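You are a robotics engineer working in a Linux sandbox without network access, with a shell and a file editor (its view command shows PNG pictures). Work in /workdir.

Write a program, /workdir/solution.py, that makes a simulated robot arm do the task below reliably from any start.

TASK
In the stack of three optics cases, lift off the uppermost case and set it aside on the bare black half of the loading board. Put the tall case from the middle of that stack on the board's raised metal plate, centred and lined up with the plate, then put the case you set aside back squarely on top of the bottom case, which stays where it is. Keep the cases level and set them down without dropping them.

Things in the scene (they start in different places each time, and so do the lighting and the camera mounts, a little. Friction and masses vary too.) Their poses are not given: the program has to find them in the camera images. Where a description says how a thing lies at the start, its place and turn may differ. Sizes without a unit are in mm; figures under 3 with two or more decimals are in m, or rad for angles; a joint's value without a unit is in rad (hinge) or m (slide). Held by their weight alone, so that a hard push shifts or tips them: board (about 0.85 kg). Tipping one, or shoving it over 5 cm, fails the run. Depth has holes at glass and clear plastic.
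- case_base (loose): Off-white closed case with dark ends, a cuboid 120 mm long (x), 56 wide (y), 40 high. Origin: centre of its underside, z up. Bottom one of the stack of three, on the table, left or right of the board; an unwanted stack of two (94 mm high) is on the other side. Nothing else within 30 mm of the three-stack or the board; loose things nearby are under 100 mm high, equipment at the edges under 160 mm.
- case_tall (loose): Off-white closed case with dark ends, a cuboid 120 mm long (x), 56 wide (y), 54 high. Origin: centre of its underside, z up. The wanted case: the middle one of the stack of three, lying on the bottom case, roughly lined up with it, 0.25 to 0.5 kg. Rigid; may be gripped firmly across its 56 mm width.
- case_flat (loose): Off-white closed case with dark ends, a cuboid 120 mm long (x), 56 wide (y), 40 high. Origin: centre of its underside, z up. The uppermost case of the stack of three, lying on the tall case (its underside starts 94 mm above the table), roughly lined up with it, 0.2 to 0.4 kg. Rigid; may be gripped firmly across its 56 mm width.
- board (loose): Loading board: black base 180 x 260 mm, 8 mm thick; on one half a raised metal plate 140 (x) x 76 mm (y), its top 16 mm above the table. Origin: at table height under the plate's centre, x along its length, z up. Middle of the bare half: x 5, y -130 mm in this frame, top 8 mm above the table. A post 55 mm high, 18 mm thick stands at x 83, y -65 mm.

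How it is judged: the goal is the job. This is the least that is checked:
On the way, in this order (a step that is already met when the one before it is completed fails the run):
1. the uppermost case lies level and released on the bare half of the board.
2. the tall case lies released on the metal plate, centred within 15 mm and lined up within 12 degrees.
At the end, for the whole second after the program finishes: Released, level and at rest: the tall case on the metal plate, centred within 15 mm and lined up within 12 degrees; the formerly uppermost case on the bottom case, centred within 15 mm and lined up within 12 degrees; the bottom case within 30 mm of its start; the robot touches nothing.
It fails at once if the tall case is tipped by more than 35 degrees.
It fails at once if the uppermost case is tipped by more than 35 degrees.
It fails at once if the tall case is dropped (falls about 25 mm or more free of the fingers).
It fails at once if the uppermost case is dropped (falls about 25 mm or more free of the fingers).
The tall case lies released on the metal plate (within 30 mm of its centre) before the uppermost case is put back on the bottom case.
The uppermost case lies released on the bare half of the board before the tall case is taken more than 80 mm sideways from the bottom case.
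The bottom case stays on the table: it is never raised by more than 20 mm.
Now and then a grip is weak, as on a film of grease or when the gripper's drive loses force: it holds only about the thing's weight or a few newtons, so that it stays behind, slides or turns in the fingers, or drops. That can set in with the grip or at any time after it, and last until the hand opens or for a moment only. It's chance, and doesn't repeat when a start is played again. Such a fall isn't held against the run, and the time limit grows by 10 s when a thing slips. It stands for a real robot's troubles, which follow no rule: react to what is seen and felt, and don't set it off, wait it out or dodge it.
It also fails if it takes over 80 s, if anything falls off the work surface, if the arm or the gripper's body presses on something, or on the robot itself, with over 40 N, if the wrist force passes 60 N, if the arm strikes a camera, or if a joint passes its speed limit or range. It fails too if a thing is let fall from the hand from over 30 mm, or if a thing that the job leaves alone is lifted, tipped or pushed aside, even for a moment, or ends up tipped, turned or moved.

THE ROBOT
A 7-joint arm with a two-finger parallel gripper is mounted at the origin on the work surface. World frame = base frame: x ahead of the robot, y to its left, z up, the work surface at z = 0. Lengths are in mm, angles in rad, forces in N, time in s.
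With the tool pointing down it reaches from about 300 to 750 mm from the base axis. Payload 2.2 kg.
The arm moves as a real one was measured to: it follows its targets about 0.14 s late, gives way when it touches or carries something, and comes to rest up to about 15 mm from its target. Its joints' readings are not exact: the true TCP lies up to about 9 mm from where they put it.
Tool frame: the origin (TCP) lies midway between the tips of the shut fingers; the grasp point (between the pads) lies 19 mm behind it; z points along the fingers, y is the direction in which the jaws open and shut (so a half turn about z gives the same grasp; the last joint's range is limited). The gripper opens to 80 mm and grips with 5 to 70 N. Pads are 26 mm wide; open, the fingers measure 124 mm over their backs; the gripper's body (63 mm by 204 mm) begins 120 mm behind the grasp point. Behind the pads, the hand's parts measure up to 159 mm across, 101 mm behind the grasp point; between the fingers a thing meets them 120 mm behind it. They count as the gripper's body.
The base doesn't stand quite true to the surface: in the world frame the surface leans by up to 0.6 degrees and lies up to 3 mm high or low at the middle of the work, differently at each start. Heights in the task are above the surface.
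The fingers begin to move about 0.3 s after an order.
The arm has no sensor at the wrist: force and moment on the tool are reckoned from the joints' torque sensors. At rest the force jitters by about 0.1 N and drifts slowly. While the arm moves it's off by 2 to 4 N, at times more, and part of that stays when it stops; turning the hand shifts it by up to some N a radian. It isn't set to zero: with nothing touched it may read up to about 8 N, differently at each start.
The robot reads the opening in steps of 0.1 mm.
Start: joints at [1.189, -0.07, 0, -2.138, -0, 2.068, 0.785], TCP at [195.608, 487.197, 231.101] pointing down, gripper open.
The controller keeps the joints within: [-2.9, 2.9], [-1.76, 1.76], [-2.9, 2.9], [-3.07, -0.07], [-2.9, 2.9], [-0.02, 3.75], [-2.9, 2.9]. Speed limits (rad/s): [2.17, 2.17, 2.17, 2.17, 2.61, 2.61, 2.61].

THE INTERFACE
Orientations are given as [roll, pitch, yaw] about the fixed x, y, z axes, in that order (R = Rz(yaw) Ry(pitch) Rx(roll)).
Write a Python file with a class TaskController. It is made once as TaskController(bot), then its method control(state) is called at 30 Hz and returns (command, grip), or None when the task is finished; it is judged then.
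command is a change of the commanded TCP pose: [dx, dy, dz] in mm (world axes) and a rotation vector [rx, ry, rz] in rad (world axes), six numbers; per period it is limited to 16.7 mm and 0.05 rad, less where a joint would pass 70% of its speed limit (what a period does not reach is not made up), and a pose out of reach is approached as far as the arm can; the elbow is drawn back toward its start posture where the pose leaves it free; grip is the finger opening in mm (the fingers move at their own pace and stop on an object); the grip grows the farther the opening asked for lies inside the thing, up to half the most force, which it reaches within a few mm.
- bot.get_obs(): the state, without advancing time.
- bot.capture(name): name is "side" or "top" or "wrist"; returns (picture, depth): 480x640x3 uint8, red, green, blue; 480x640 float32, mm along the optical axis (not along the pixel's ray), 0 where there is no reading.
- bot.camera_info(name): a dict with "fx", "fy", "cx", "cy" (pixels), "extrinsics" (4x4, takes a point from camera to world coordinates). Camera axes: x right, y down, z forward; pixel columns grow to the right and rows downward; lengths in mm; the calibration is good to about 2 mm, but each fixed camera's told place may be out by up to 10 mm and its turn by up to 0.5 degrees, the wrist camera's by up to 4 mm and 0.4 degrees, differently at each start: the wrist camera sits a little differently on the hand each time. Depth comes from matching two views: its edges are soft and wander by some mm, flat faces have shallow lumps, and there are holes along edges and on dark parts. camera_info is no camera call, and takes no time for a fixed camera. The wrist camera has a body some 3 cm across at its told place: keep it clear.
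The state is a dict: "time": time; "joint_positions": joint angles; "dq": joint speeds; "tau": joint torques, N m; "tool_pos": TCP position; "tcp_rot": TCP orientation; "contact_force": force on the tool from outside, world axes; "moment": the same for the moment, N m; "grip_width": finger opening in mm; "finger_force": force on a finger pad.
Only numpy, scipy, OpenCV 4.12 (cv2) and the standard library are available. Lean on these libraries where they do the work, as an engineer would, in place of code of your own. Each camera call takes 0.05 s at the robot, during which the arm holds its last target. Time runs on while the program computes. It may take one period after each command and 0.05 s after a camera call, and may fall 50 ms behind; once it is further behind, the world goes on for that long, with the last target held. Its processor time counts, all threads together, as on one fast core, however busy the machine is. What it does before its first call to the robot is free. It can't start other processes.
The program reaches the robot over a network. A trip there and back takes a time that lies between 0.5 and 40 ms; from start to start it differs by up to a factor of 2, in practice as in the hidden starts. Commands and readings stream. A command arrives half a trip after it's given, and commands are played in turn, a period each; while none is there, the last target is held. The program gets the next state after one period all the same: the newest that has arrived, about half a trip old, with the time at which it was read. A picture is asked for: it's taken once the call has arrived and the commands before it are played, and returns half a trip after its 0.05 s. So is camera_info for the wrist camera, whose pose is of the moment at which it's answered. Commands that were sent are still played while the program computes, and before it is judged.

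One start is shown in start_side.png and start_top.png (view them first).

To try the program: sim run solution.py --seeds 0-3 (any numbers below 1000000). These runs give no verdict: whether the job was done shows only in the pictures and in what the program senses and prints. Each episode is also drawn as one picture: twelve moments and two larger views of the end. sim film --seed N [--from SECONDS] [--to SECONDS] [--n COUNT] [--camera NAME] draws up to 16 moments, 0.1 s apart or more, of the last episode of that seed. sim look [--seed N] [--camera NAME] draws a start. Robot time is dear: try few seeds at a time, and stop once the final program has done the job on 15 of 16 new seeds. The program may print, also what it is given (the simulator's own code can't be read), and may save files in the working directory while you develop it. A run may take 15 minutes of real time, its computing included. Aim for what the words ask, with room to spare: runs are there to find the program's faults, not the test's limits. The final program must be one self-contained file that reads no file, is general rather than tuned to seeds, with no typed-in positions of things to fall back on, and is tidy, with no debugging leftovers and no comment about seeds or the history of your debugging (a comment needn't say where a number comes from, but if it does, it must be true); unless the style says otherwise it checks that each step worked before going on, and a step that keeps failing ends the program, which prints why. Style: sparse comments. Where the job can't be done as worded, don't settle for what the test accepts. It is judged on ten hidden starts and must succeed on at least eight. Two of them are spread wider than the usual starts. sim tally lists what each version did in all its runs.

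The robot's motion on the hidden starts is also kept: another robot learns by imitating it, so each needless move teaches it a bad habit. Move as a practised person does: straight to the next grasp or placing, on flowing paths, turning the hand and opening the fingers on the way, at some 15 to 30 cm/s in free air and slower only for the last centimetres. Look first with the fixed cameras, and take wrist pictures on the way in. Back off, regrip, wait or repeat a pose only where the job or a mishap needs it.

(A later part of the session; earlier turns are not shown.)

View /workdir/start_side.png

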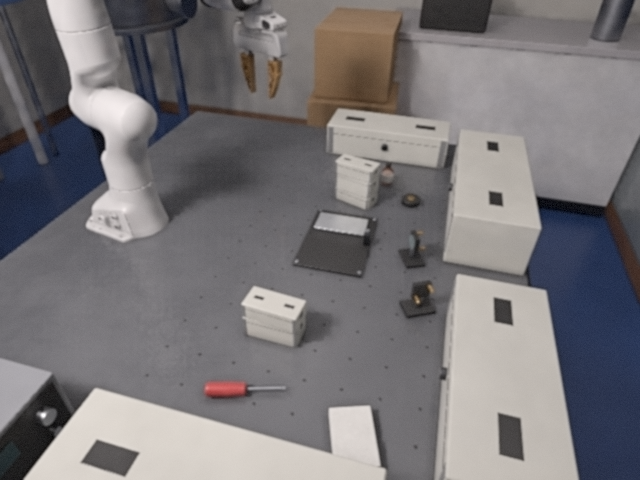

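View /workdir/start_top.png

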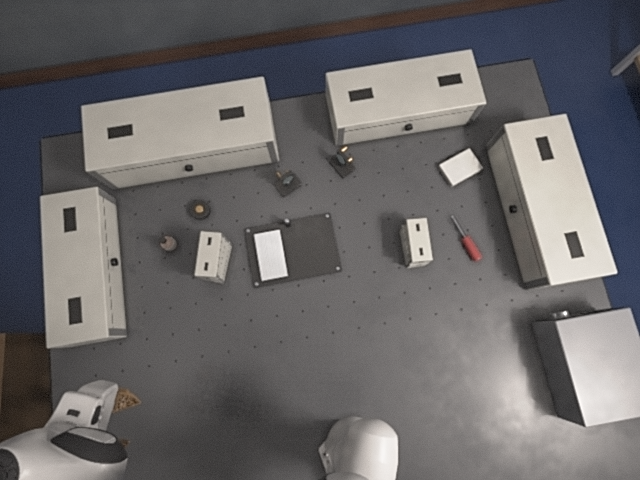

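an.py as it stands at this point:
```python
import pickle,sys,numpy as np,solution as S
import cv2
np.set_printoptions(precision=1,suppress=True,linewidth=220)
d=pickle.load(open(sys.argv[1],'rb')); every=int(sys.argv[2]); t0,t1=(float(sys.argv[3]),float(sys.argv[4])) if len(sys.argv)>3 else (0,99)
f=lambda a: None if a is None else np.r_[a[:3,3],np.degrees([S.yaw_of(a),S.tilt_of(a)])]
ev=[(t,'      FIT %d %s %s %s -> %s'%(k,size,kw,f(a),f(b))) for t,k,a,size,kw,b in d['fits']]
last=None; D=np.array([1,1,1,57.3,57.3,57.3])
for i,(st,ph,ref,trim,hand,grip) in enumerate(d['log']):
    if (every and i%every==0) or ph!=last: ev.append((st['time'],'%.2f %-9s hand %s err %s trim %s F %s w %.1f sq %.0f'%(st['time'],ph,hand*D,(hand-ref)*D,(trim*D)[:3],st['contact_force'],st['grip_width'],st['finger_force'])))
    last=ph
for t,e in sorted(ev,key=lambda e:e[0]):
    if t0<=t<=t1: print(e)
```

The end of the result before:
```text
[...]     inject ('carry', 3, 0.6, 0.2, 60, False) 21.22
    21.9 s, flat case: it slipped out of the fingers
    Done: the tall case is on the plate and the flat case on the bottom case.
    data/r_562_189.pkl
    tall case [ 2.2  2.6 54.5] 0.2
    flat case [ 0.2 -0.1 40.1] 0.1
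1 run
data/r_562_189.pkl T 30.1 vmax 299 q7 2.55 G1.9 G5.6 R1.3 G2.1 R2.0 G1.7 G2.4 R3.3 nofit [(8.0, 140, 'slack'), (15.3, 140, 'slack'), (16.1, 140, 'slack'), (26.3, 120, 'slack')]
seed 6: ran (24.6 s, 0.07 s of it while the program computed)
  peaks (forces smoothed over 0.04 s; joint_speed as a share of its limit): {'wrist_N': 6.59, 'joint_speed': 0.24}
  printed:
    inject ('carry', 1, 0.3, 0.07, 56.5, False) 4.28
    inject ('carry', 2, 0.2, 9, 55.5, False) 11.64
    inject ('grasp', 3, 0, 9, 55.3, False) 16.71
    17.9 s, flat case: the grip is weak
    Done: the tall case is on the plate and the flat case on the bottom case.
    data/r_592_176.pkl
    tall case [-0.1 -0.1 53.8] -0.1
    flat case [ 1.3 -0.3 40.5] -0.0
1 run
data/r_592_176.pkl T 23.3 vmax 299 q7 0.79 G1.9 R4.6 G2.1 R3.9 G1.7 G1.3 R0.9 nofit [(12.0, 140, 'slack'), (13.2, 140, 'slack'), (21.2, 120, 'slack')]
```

```bash
cd /workdir; python3 an.py data/r_562_189.pkl 4 2.9 7| cut -c1-180; python3 an.py data/r_562_189.pkl 6 21 27| cut -c1-180; python3 an.py data/r_592_176.pkl 4 4.2 6| cut -c1-180;python3 an.py data/r_592_176.pkl 4 11.6 14.5| cut -c1-180; sim film --seed 5 --from 21 --to 27 --n 12
```

```text
2.96 reach     hand [560.  192.3 118.5   0.2   0.7  93.8] err [ 1.3  0.2  8.1  0.2  0.7 -0.1] trim [0.8 1.3 4.3] F [ 0.4 -1.3 -0.9] w 80.0 sq 0
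2.99 grasp     hand [559.9 192.  115.3   0.2   0.7  93.8] err [ 1.2 -0.2  5.4  0.2  0.7 -0.1] trim [0.7 1.3 4.3] F [ 0.  -2.3 -1.1] w 80.0 sq 0
3.09 grasp     hand [559.7 191.  109.9   0.3   0.7  93.8] err [ 0.9 -1.2  0.9  0.3  0.7 -0.1] trim [0.5 1.5 4.4] F [-1.3 -1.3 -2.1] w 80.0 sq 0
3.23 grasp     hand [560.5 191.1 109.1   0.2   0.4  93.7] err [ 1.7 -1.1  0.6  0.2  0.4 -0.1] trim [0.  1.9 4.7] F [-0.7 -3.3 -0.3] w 80.0 sq 0
3.36 grasp     hand [560.9 192.1 108.8   0.1   0.2  93.7] err [ 2.2 -0.   0.6  0.1  0.2 -0.1] trim [-0.7  2.1  4.6] F [-1.9 -3.3 -0.3] w 76.7 sq 0
3.49 grasp     hand [560.7 193.4 108.4   0.1   0.   93.8] err [ 1.9  1.2  0.3  0.1  0.  -0. ] trim [-1.   2.   4.6] F [-1.1 -3.4 -2.4] w 64.2 sq 0
3.59 lift      hand [560.2 193.9 108.    0.2  -0.1  93.8] err [ 1.4  1.8 -0.9  0.2 -0.1 -0. ] trim [-1.1  1.8  4.6] F [-2.2 -3.7 -0.4] w 57.1 sq 35
3.62 lift      hand [560.1 194.1 107.9   0.2  -0.1  93.8] err [ 1.3  1.9 -2.4  0.2 -0.1 -0. ] trim [-1.2  1.7  4.6] F [-2.2 -3.8 -0.1] w 56.5 sq 35
3.76 lift      hand [560.1 194.1 108.    0.2  -0.3  93.7] err [  1.4   1.9 -15.2   0.2  -0.3  -0.1] trim [-1.7  1.   4.8] F [-1.8 -3.7 -3.7] w 55.9 sq 35
3.89 lift      hand [560.3 194.5 110.4   0.2  -0.5  93.7] err [  1.6   2.3 -27.5   0.2  -0.5  -0.1] trim [-2.2  0.3  5.2] F [-1.7 -2.4 -4.5] w 55.9 sq 35
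3.99 lower     hand [558.2 194.2 122.2   0.2  -0.6  94.1] err [ -0.2   1.9 -19.3   0.2  -0.7   0.1] trim [-2.3 -0.2  5.2] F [-1.1 -3.  -4.5] w 55.9 sq 35
      FIT 3 (120, 56) {'slack': 45, 'tilting': True} [557.7 192.4 144.5  93.9   0.5] -> [560.4 193.  144.6  93.3   1.2]
4.08 lower     hand [557.8 194.2 125.5   0.1  -0.6  94.1] err [ -0.3   1.7 -15.7   0.1  -0.9   0. ] trim [-2.2 -0.4  5.2] F [-0.5 -2.  -4.4] w 55.9 sq 35
4.21 lower     hand [556.9 193.7 135.7  -0.1  -0.6  94.6] err [-0.5  0.8  2.7 -0.1 -1.   0.2] trim [-1.8 -1.   7.1] F [-1.  -3.6 -3.6] w 55.9 sq 35
4.34 lower     hand [556.2 193.8 136.3  -0.1  -0.3  94.9] err [-1.1  0.8 15.  -0.1 -0.8  0.4] trim [-1.4 -1.3  7.9] F [-0.7 -2.5 -1.9] w 55.9 sq 35
4.47 lower     hand [553.4 193.5 129.8   0.3   0.   94.9] err [-3.8  0.5 14.4  0.3 -0.5  0.4] trim [-0.4 -1.5  7.9] F [-0.9 -1.4 -2.2] w 55.9 sq 35
4.61 lower     hand [553.6 193.4 120.    0.4   0.3  94.8] err [-3.7  0.3  9.3  0.4 -0.2  0.3] trim [ 1.  -1.7  7.6] F [-0.7 -3.6 -3.6] w 55.9 sq 35
4.74 lower     hand [555.5 193.2 111.7   0.3   0.4  94.7] err [-1.8  0.1  5.6  0.3 -0.1  0.2] trim [ 1.8 -1.7  7.5] F [-0.3 -2.7 -3.9] w 55.9 sq 35
4.88 lower     hand [556.9 193.1 107.4   0.2   0.4  94.7] err [-0.4  0.   6.1  0.2 -0.1  0.2] trim [ 1.9 -1.8  7.5] F [-3.  -3.3  2.1] w 55.9 sq 35
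4.91 open_fingers hand [557.6 193.3 107.5   0.1   0.4  94.6] err [ 0.3  0.3 -0.   0.1 -0.2  0.2] trim [ 1.1 -1.1  0. ] F [-2.3 -2.8  0.1] w 55.9 sq 35
      FIT 4 (120, 56) {'slack': 45, 'tilting': True} [558.6 192.3 134.7  94.    0.5] -> [558.7 192.1 135.2  94.1   0.7]
5.07 open_fingers hand [557.6 193.3 107.5   0.    0.4  94.6] err [ 0.4  0.3 -0.1  0.  -0.2  0.1] trim [ 1.1 -1.1  0. ] F [-3.  -2.8  3.4] w 54.1 sq 35
5.20 open_fingers hand [557.8 193.4 107.4   0.    0.4  94.6] err [ 0.5  0.4 -0.1  0.  -0.1  0.1] trim [ 1.1 -1.1  0. ] F [-3.2 -2.8  5.3] w 54.1 sq 35
5.33 open_fingers hand [558.  193.5 107.4  -0.    0.4  94.6] err [ 0.7  0.5 -0.2 -0.  -0.1  0.1] trim [ 1.1 -1.1  0. ] F [-1.1 -2.4  0.5] w 57.6 sq 0
5.43 grasp     hand [558.3 194.9 106.9  -0.2   0.3  94.6] err [ 0.7  2.  -0.9 -0.2 -0.1  0.2] trim [ 1.1 -1.2  0.1] F [-0.6 -2.6 -0.7] w 66.6 sq 0
      FIT 5 (120, 56) {'slack': 20, 'tilting': True} [559.6 193.2 134.7  94.1   1. ] -> [559.1 192.4 135.1  93.9   0.8]
      FIT 6 (120, 56) {'slack': 20, 'tilting': np.False_} [559.1 192.4 135.1  93.9   0.8] -> [559.1 192.4 135.2  94.    0.8]
5.57 grasp     hand [558.3 195.  106.8  -0.2   0.3  94.6] err [ 0.3  2.3 -1.  -0.2  0.   0.4] trim [ 1.  -1.4  0.1] F [-0.1 -4.1 -1.1] w 78.2 sq 0
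5.70 grasp     hand [558.5 194.4 106.8  -0.2   0.3  94.5] err [-0.3  1.9 -1.3 -0.2  0.2  0.5] trim [ 0.7 -2.   0.4] F [ 0.9 -4.3 -1. ] w 79.9 sq 0
5.83 grasp     hand [559.2 192.2 106.7  -0.2   0.2  94.3] err [ 0.2 -0.2 -1.5 -0.2  0.2  0.3] trim [ 0.5 -2.1  0.8] F [-1.5 -4.1  0.3] w 80.0 sq 0
5.97 grasp     hand [559.6 191.1 106.6  -0.2   0.1  94.1] err [ 0.5 -1.3 -1.6 -0.2  0.1  0.1] trim [ 0.3 -1.8  1.3] F [-0.5 -1.9  0.3] w 70.8 sq 0
6.10 grasp     hand [559.3 191.7 106.5  -0.1   0.   94.1] err [ 0.3 -0.7 -1.7 -0.1  0.   0.1] trim [ 0.3 -1.8  1.3] F [-3.6 -3.2  0.3] w 57.7 sq 1
6.13 lift      hand [559.2 191.9 106.4  -0.1   0.   94.1] err [ 0.1 -0.5 -2.4 -0.1  0.   0.1] trim [ 0.3 -1.7  1.5] F [-0.  -2.9 -0.5] w 54.5 sq 29
6.23 lift      hand [559.1 192.1 106.4  -0.1  -0.   94.1] err [ 0.1 -0.3 -9.  -0.1 -0.   0.1] trim [ 0.3 -1.7  1.9] F [-1.1 -3.1  1.3] w 54.1 sq 35
6.37 lift      hand [559.1 192.3 106.7  -0.1  -0.1  94.1] err [  0.1  -0.1 -25.3  -0.1  -0.1   0.1] trim [ 0.2 -1.6  3. ] F [-0.4 -2.7 -4.1] w 54.1 sq 35
6.50 lift      hand [558.  193.  112.4   0.3  -0.1  94. ] err [ -1.    0.6 -28.6   0.3  -0.1   0. ] trim [ 0.4 -1.7  3. ] F [ 1.3 -1.6 -4.8] w 54.1 sq 35
6.53 carry     hand [558.8 193.8 121.3   0.3  -0.1  94. ] err [ -0.2   1.9 -20.2   0.3  -0.1  -0.1] trim [ 0.5 -1.8  3. ] F [-0.7 -2.2 -4.7] w 54.1 sq 35
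      FIT 7 (120, 56) {'slack': 45, 'tilting': True} [558.4 193.8 145.   93.9   0.5] -> [559.6 194.  145.   93.6   0.4]
6.69 carry     hand [559.9 194.1 130.5  -0.   -0.2  94.1] err [  1.    6.7 -11.   -0.   -0.2  -1.2] trim [ 0.3 -2.2  3.9] F [-0.6 -3.  -2.6] w 54.1 sq 35
6.83 carry     hand [560.4 190.6 136.7  -0.2  -0.   94.3] err [ 1.9 16.1 -4.8 -0.2 -0.1 -4.4] trim [-0.1 -2.6  6.1] F [-1.3 -2.  -3.6] w 54.1 sq 35
6.96 carry     hand [561.9 181.5 137.9  -0.1   0.1  96.9] err [ 4.  27.8 -3.6 -0.1  0.1 -7.3] trim [-0.2 -2.7  7.4] F [-0.3  0.6 -2.8] w 54.1 sq 35
21.05 carry     hand [ 546.3 -117.1   86.3   -0.8   -0.1  173.1] err [  0.1 -19.4 -27.6  -0.8  -0.    5. ] trim [ 1.2 -0.8  5.5] F [ 0.6 -8.6 -6.3] w 54.0 sq 35
21.25 carry     hand [549.  -94.  111.6  -0.9   0.2 167. ] err [  0.5 -31.5  -5.2  -0.9   0.2   7.9] trim [ 1.  -0.7  5.5] F [-1.9 -8.4 -1.2] w 54.0 sq 35
21.45 carry     hand [552.3 -55.1 115.2  -0.7  -0.2 158.3] err [  1.4 -30.2  -1.9  -0.7  -0.1   8.8] trim [ 0.6 -0.4  6.2] F [ 0.1 -6.  -4.2] w 54.0 sq 35
      FIT 25 (120, 56) {'slack': 45, 'tilting': True} [552.1 -32.8 141.3 153.4   1. ] -> [551.9 -32.7 141.3 153.4   1. ]
      FIT 25 (120, 56) {'slack': 20, 'tilting': np.False_} [566.3 187.8  41.1  95.7   0. ] -> [558.4 186.   39.7  94.6   0. ]
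21.70 carry     hand [554.   -9.8 115.4  -0.5  -0.4 147.7] err [  1.6 -22.3  -1.8  -0.5  -0.2   7.9] trim [ 0.4 -0.3  7.3] F [-1.7 -5.6 -1.1] w 59.8 sq 0
21.87 search    hand [554.3  13.  116.5  -0.5  -0.4 140.1] err [  1.1 -30.   -1.4  -0.5  -0.3   8.3] trim [ 0.3 -0.2  7.7] F [-0.8 -6.8 -0. ] w 49.2 sq 0
21.90 search    hand [554.2  18.5 116.6  -0.5  -0.4 138.6] err [  0.9 -29.7  -2.8  -0.5  -0.3   8.2] trim [ 0.3 -0.2  7.8] F [-2.8 -4.5  0.1] w 46.6 sq 0
22.10 search    hand [553.4  54.3 120.7  -0.3  -0.6 130.4] err [ -0.5 -14.7 -22.4  -0.3  -0.5   5.4] trim [ 0.2 -0.1  7.9] F [-2.  -4.8 -1.4] w 44.0 sq 0
22.30 search    hand [555.3  74.4 143.7  -0.1  -0.8 125.6] err [  1.    2.2 -31.4  -0.1  -0.6   1.6] trim [ 0.2 -0.1  7.9] F [-0.5 -2.3 -0.2] w 53.2 sq 0
22.50 reach     hand [557.8  70.3 184.9  -0.4  -0.4 124.4] err [-2.2 14.8 -2.7 -0.4 -0.2 -1.5] trim [-0.9 -1.   7.9] F [-3.  -3.7 -0.8] w 73.0 sq 0
      FIT 26 (120, 56) {'slack': 35, 'tilting': True} [560.4 188.1  40.2  94.1   0. ] -> [560.9 187.8  40.2  94.3   0.5]
      FIT 26 (120, 56) {'slack': 35, 'tilting': True} [561.2 -10.  109.6 146.7   0. ] -> [551.2  -3.9 109.5 147.9   0.2]
      FIT 27 (120, 56) {'slack': 20, 'tilting': np.False_} [551.2  -3.9 109.5 147.9   0.2] -> [551.7  -5.2 109.5 147.6   0.2]
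22.81 reach     hand [559.8  51.6 191.8  -0.5  -0.1 126.6] err [-1.7 22.  17.9 -0.5 -0.  -6. ] trim [-0.9 -1.   6.1] F [-0.8 -3.1 -0.4] w 80.0 sq 0
23.01 reach     hand [560.2  28.3 178.   -0.2  -0.2 133.7] err [ 4.6 20.3 27.5 -0.2 -0.2 -8.2] trim [-0.7 -0.8  4.5] F [-1.9 -3.3  0.7] w 80.0 sq 0
      FIT 28 (120, 56) {'slack': 20, 'tilting': np.False_} [551.7  -5.2 109.5 147.6   0.2] -> [550.2  -5.2 109.2 147.7   0.2]
23.26 reach     hand [554.2   3.5 145.7   0.1  -0.4 142.5] err [ 3.2  6.9 19.3  0.1 -0.4 -4.4] trim [-0.5 -0.6  4.5] F [-2.7 -4.9  0.4] w 80.0 sq 0
23.46 reach     hand [551.1  -1.2 126.3  -0.1  -0.1 146.2] err [ 0.8  3.8 31.1 -0.1 -0.1 -1.4] trim [-0.5 -0.6  4.5] F [-3.  -4.9  0.6] w 80.0 sq 0
23.66 reach     hand [548.2  -1.9  98.6  -0.   -0.2 147.2] err [-1.9  3.3 13.6 -0.  -0.2 -0.5] trim [-0.  -2.3  4.5] F [-2.6 -6.6 -0.4] w 80.0 sq 0
23.73 grasp     hand [548.2  -2.3  91.5   0.1  -0.3 147.3] err [-2.   2.8  7.5  0.1 -0.3 -0.4] trim [ 0.3 -2.8  4.5] F [-2.6 -6.3 -0.6] w 80.0 sq 0
23.86 grasp     hand [549.   -3.6  84.3   0.1  -0.3 147.4] err [-1.2  1.6  1.4  0.1 -0.3 -0.3] trim [ 0.9 -3.4  4.4] F [-2.  -7.2 -1.2] w 80.0 sq 0
24.06 grasp     hand [550.2  -4.2  84.   -0.   -0.1 147.5] err [ 0.   1.   1.6 -0.  -0.1 -0.2] trim [ 1.1 -4.   4.1] F [-2.8 -6.6 -0.5] w 78.9 sq 0
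24.26 grasp     hand [550.4  -4.2  84.1  -0.   -0.1 147.5] err [ 0.2  0.9  1.8 -0.  -0.1 -0.2] trim [ 1.  -4.2  3.8] F [-4.6 -8.8 -0. ] w 61.0 sq 1
24.32 lift      hand [550.5  -4.5  84.   -0.   -0.1 147.5] err [ 0.3  0.7  1.1 -0.  -0.1 -0.2] trim [ 1.  -4.3  3.6] F [-2.9 -6.7 -1.2] w 54.4 sq 26
24.46 lift      hand [550.5  -4.5  84.   -0.   -0.1 147.5] err [ 0.3  0.7 -9.  -0.  -0.1 -0.1] trim [ 0.9 -4.5  3. ] F [-3.5 -6.5 -0.5] w 54.0 sq 35
24.66 lift      hand [550.2  -4.5  86.    0.   -0.2 147.6] err [  0.    0.7 -28.    0.   -0.2  -0.1] trim [ 0.8 -4.8  3.1] F [-2.7 -6.3 -5.2] w 54.0 sq 35
24.76 carry     hand [550.7  -4.4  97.4   0.   -0.2 147.6] err [  0.5   0.3 -19.3   0.   -0.2   0.1] trim [ 0.8 -5.   3.1] F [-0.2 -6.1 -5.9] w 54.0 sq 35
      FIT 29 (120, 56) {'slack': 45, 'tilting': True} [550.   -5.1 118.  147.8   0.1] -> [550.4  -3.  118.  147.8   0.4]
24.91 carry     hand [551.6  -4.4 105.7  -0.1   0.  147.6] err [  1.3  -4.  -12.3  -0.1   0.    1.3] trim [ 0.5 -5.2  5. ] F [-1.5 -5.  -5.2] w 54.0 sq 35
25.11 carry     hand [550.2  -2.3 113.9  -0.2  -0.  146.3] err [ -1.  -23.5  -4.7  -0.2   0.    6. ] trim [ 0.1 -4.9  8. ] F [-0.4 -7.7 -3.2] w 54.0 sq 35
25.31 carry     hand [549.4  20.9 115.2  -0.2  -0.3 139.4] err [ -2.9 -35.3  -3.5  -0.2  -0.2   8.9] trim [ 0.1 -3.9  9.9] F [-2.2 -6.6 -4.4] w 54.0 sq 35
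25.51 carry     hand [548.7  62.9 119.3  -0.2  -0.4 129.9] err [ -5.  -29.2   0.6  -0.2  -0.3   9.4] trim [ 0.1 -2.5 10.6] F [-1.9 -5.5 -2.8] w 54.0 sq 35
      FIT 30 (120, 56) {'slack': 45, 'tilting': True} [549.   77.3 146.2 126.7   0.6] -> [549.   77.1 146.2 126.7   0.6]
      FIT 30 (120, 56) {'slack': 20, 'tilting': np.False_} [558.4 186.   39.7  94.6   0. ] -> [560.7 188.4  40.5  94.4   0. ]
25.76 carry     hand [548.3 102.6 122.6  -0.2  -0.5 118.9] err [ -7.4 -25.8   6.   -0.2  -0.3   8.4] trim [ 0.  -1.6  8.9] F [-2.3 -5.  -3.1] w 54.0 sq 35
25.96 carry     hand [549.8 130.3 117.2   0.1  -0.7 109.5] err [ -7.9 -31.4  13.    0.1  -0.5   8.1] trim [ 0.  -1.1  7.6] F [-0.3 -4.4 -4.9] w 54.0 sq 35
      FIT 31 (120, 56) {'slack': 45, 'tilting': True} [551.  138.1 140.2 107.8   0.5] -> [550.9 138.2 140.1 107.7   0.4]
      FIT 31 (120, 56) {'slack': 20, 'tilting': np.False_} [560.7 188.4  40.5  94.4   0. ] -> [562.2 189.3  41.1  94.8   0. ]
26.22 carry     hand [550.5 168.7 101.    0.7  -0.7 100.8] err [ -9.6 -14.2  13.7   0.7  -0.4   4.6] trim [ 0.  -0.9  7.6] F [-0.5 -1.5 -5.3] w 54.0 sq 35
      FIT 32 (120, 56) {'slack': 45, 'tilting': True} [552.6 172.7 123.7  99.9   0.4] -> [552.6 172.8 123.7 100.    0.4]
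      FIT 32 (120, 56) {'slack': 20, 'tilting': np.False_} [562.2 189.3  41.1  94.8   0. ] -> None
26.37 lower     hand [552.7 180.8  90.1   0.6  -0.7  97.5] err [-8.  -6.2  8.4  0.6 -0.4  2.5] trim [ 0.  -0.8  7.6] F [ 0.2 -1.  -2.8] w 54.0 sq 35
26.47 lower     hand [553.7 184.5  84.2   0.7  -0.7  96.2] err [-7.  -3.6 11.6  0.7 -0.4  1.5] trim [ 0.6 -0.8  7.7] F [-1.4 -2.  -4.6] w 54.0 sq 35
26.67 lower     hand [555.9 187.   72.1   0.5  -0.8  95. ] err [-4.9 -1.5  9.4  0.5 -0.4  0.5] trim [ 3.4 -0.2  8. ] F [-0.7 -3.1 -2.9] w 54.0 sq 35
26.87 lower     hand [557.4 187.4  61.6   0.4  -0.6  94.7] err [-3.5 -1.1  6.   0.4 -0.2  0.2] trim [5.4 0.4 7.9] F [-1.2 -1.6 -3.3] w 54.0 sq 35
4.28 carry     hand [589.4 175.6 145.6   0.3  -0.5  50.9] err [-3.9 26.8 -2.4  0.3 -0.5  4.3] trim [-1.3 -1.2  8.3] F [-1.2  3.1 -3.1] w 53.9 sq 35
4.41 carry     hand [593.3 158.9 145.5   0.3  -0.3  48.1] err [-3.3 39.4 -2.4  0.3 -0.3  6. ] trim [-1.2 -1.1  9. ] F [ 0.6  2.9 -2.7] w 53.9 sq 35
4.54 carry     hand [599.4 130.8 145.1   0.2  -0.2  44.1] err [-0.6 42.  -2.8  0.2 -0.1  6.6] trim [-0.9 -0.8  9.9] F [ 2.4  2.6 -1.9] w 53.9 sq 35
      FIT 4 (120, 56) {'slack': 45, 'tilting': True} [601.9 111.4 173.3  41.7   0.2] -> [601.9 111.4 173.3  41.4   0.3]
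      FIT 4 (140, 76) {'slack': 7} [632.1 -53.9  25.1  -4.    0. ] -> [622.  -53.6  24.   -2.7   0. ]
4.72 carry     hand [605.9  85.6 145.1  -0.    0.1  38.3] err [ 3.1 27.6 -2.8 -0.   0.1  5.4] trim [-0.7 -0.6 10.9] F [ 1.6  0.3 -4.9] w 54.3 sq 9
4.86 carry     hand [606.7  60.8 144.8  -0.1   0.2  34.4] err [ 1.4 33.8 -3.1 -0.1  0.3  6.1] trim [-0.6 -0.5 12. ] F [ 0.8  0.6 -4.5] w 53.4 sq 35
4.99 carry     hand [608.3  35.5 146.1  -0.2   0.3  30.4] err [ 0.4 39.4 -1.8 -0.2  0.3  6.5] trim [-0.4 -0.4 12.8] F [ 0.   0.9 -3.3] w 53.4 sq 35
5.12 carry     hand [609.4   4.5 147.   -0.4   0.3  26. ] err [-1.1 39.4  1.2 -0.4  0.3  6.7] trim [-0.3 -0.3 13.2] F [ 2.7 -0.3 -4.7] w 53.4 sq 35
5.26 carry     hand [608.7 -29.9 147.5  -0.6   0.3  21.5] err [-4.3 35.9 12.4 -0.6  0.3  6.7] trim [-0.2 -0.2 13.3] F [ 1.2 -0.8 -2.7] w 53.4 sq 35
5.39 carry     hand [605.8 -61.1 144.9  -0.4   0.4  16.9] err [-9.8 35.7 23.8 -0.4  0.4  6.7] trim [-0.2 -0.2 12.9] F [ 1.9 -0.2 -2.2] w 53.4 sq 35
      FIT 5 (120, 56) {'slack': 45, 'tilting': True} [604.  -70.  171.5  15.4   0.4] -> [603.  -70.3 154.2  15.9   2.4]
      FIT 5 (140, 76) {'slack': 7} [622.  -53.6  24.   -2.7   0. ] -> [620.1 -55.6  22.8  -2.9   0. ]
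5.58 carry     hand [604.4 -96.3 129.9  -0.1   0.7  11.6] err [-13.1  31.2  16.8  -0.1   0.1   6. ] trim [-0.1 -0.1 12.9] F [ 2.3 -3.1 -2. ] w 53.4 sq 35
5.71 carry     hand [ 607.  -118.7  118.7   -0.2    1.1    7.6] err [-12.1  34.8  14.2  -0.2   0.1   5.9] trim [-0.1 -0.1 11.8] F [ 2.2 -0.3 -3.2] w 53.4 sq 35
      FIT 6 (120, 56) {'slack': 45, 'tilting': True} [ 607.3 -134.6  124.6    5.5    2.2] -> [ 607.3 -134.6  124.5    5.6    2.1]
      FIT 6 (140, 76) {'slack': 7} [620.1 -55.6  22.8  -2.9   0. ] -> [620.1 -57.5  22.1  -3.3   0. ]
5.90 carry     hand [ 612.5 -153.6  105.8   -0.5    1.4    2.8] err [-7.2 18.6 14.4 -0.5  0.2  4.1] trim [-0.1 -0.1 11.8] F [ 2.5 -2.5 -4.4] w 53.4 sq 35
11.68 carry     hand [594.4 178.4  92.4  -0.6   0.   50.4] err [ 0.2 14.7 -1.3 -0.6  0.   3.7] trim [-1.9 -0.1  7. ] F [ 0.8  1.  -0.9] w 54.3 sq 35
11.81 carry     hand [596.3 168.9  93.3  -0.3  -0.   48.5] err [-0.5 27.5 -0.4 -0.3 -0.   7. ] trim [-2.1 -0.   7.1] F [-0.8  2.2 -1.3] w 54.3 sq 35
11.94 carry     hand [598.8 148.6  90.7  -0.3   0.4  44.2] err [-1.1 33.7 -3.  -0.3  0.3  8.7] trim [-1.7 -0.   7.8] F [ 0.7  1.6 -3. ] w 54.3 sq 35
      FIT 13 (120, 56) {'slack': 45, 'tilting': True} [600.  141.1 132.7  43.    0.6] -> [599.8 141.  132.7  42.9   0.6]
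      FIT 13 (140, 76) {'slack': 7} [618.8 -56.3  22.4  -3.    0. ] -> None
12.12 carry     hand [602.8 114.7  88.8  -0.4   0.8  37.4] err [-0.2 26.3 -4.9 -0.4  0.7  7.9] trim [-1.2 -0.   9.4] F [ 1.2 -0.  -3.6] w 55.7 sq 7
12.26 carry     hand [605.9  92.5  90.4  -0.5   0.6  31.9] err [-0.2 30.5 -3.3 -0.5  0.6  8.4] trim [-1.  -0.  10.7] F [ 1.9 -0.1 -2.5] w 55.7 sq 7
      FIT 14 (120, 56) {'slack': 45, 'tilting': True} [606.8  85.3 133.7  30.5   0.8] -> [607.1  85.5 133.7  30.5   0.7]
      FIT 14 (140, 76) {'slack': 7} [618.8 -56.3  22.4  -3.    0. ] -> [621.3 -53.4  23.9  -3.3   0. ]
12.44 carry     hand [610.6  54.2  93.9  -0.6   0.3  23.3] err [ 0.9 18.4  0.2 -0.6  0.3  6. ] trim [-0.7 -0.  11. ] F [ 1.9  0.3 -1.3] w 55.7 sq 7
      FIT 15 (120, 56) {'slack': 45, 'tilting': True} [609.9  60.5 136.1  25.1   0.6] -> [609.9  60.4 136.1  25.3   0.7]
      FIT 15 (140, 76) {'slack': 7} [621.3 -53.4  23.9  -3.3   0. ] -> [620.8 -53.9  23.6  -3.1   0. ]
12.62 carry     hand [612.   36.7  94.1  -0.6   0.3  19.1] err [-1.2 27.   1.1 -0.6  0.2  7.9] trim [-0.6 -0.  10.9] F [ 1.1 -1.5 -3.3] w 55.7 sq 7
12.76 carry     hand [613.3   7.   94.6  -0.6   0.2  11.8] err [-3.3 22.6  7.6 -0.6  0.1  6.3] trim [-0.5 -0.  10.6] F [ 4.2 -1.3 -1.1] w 55.7 sq 7
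      FIT 16 (120, 56) {'slack': 45, 'tilting': True} [612.7  14.8 137.   13.9   0.7] -> [612.7  15.  137.1  13.8   0.7]
      FIT 16 (140, 76) {'slack': 7} [620.8 -53.9  23.6  -3.1   0. ] -> [620.8 -54.7  23.5  -2.6   0. ]
      FIT 17 (120, 56) {'slack': 45, 'tilting': True} [613.   -1.3 137.3  10.4   0.7] -> [613.   -1.5 137.3  10.4   0.6]
      FIT 17 (140, 76) {'slack': 7} [620.8 -54.7  23.5  -2.6   0. ] -> [620.5 -54.3  23.3  -2.9   0. ]
13.00 carry     hand [612.4 -19.3  92.9  -0.5   0.3   6.6] err [-6.6 15.5 18.9 -0.5  0.3  5.5] trim [-0.4 -0.   8.6] F [ 1.4 -1.6 -1.3] w 55.7 sq 7
13.13 carry     hand [612.1 -31.5  84.2  -0.4   0.4   3. ] err [-8.5 15.8 19.5 -0.4  0.4  4.7] trim [-0.4 -0.   7.6] F [ 3.  -2.2 -0.9] w 55.7 sq 7
      FIT 18 (120, 56) {'slack': 45, 'tilting': True} [611.9 -35.9 123.4   2.2   0.6] -> [611.8 -35.8 123.4   2.3   0.8]
      FIT 18 (140, 76) {'slack': 7} [620.5 -54.3  23.3  -2.9   0. ] -> None
13.32 lower     hand [612.6 -46.2  65.9  -0.5   0.6  -0.2] err [-8.6  5.4  6.8 -0.5  0.5  2.5] trim [-0.4 -0.   7.6] F [ 2.9 -2.8 -4.5] w 55.7 sq 7
13.45 lower     hand [613.9 -52.2  58.3  -0.6   0.6  -1.5] err [-7.4  0.2 10.1 -0.6  0.6  1.4] trim [1.5 0.2 8.1] F [ 2.9 -3.4 -3.3] w 55.7 sq 7
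13.58 lower     hand [616.4 -54.2  53.1  -0.6   0.4  -2.2] err [-5.  -1.7 10.8 -0.6  0.3  0.8] trim [3.5 0.8 8.3] F [ 2.  -5.3 -1.4] w 55.7 sq 7
13.72 lower     hand [617.7 -53.2  47.2  -0.5   0.3  -2.5] err [-3.6 -0.6  9.6 -0.5  0.2  0.5] trim [4.8 1.2 8. ] F [ 3.3 -3.8 -2.9] w 55.7 sq 7
13.85 lower     hand [618.3 -51.8  41.1  -0.3   0.3  -2.5] err [-3.1  0.8  8.2 -0.3  0.2  0.4] trim [5.9 1.1 7.5] F [ 3.4 -4.1 -2.1] w 55.7 sq 7
13.98 lower     hand [618.7 -52.1  35.5  -0.3   0.3  -2.6] err [-2.6  0.5  7.2 -0.3  0.2  0.3] trim [6.6 0.9 7.5] F [ 2.4 -2.7 -2.5] w 55.7 sq 7
14.12 lower     hand [620.4 -52.8  34.2  -0.1   0.1  -2.7] err [-1.  -0.1 10.6 -0.1  0.   0.2] trim [6.6 0.9 7.5] F [ 1.6 -2.   3.4] w 55.7 sq 7
14.18 open_fingers hand [621.1 -52.9  34.2  -0.   -0.   -2.8] err [-0.2 -0.2 -0.  -0.  -0.1  0.2] trim [4.  0.5 0. ] F [ 1.6 -2.1  2.4] w 55.7 sq 7
      FIT 19 (120, 56) {'slack': 45, 'tilting': True} [620.  -54.3  76.8  -2.7   0.3] -> [619.8 -54.2  77.   -2.8   0.2]
14.30 open_fingers hand [621.3 -52.9  34.2   0.   -0.1  -2.9] err [-0.1 -0.3 -0.   0.  -0.1  0.1] trim [4.  0.5 0. ] F [ 1.2 -2.   4. ] w 55.7 sq 7
14.43 open_fingers hand [621.4 -52.9  34.2   0.1  -0.1  -2.9] err [ 0.  -0.3 -0.   0.1 -0.1  0.1] trim [4.  0.5 0. ] F [ 1.3 -1.9  4.2] w 55.7 sq 7
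picture: /workdir/pics/part_0_5.png
```

View /workdir/pics/part_0_5.png

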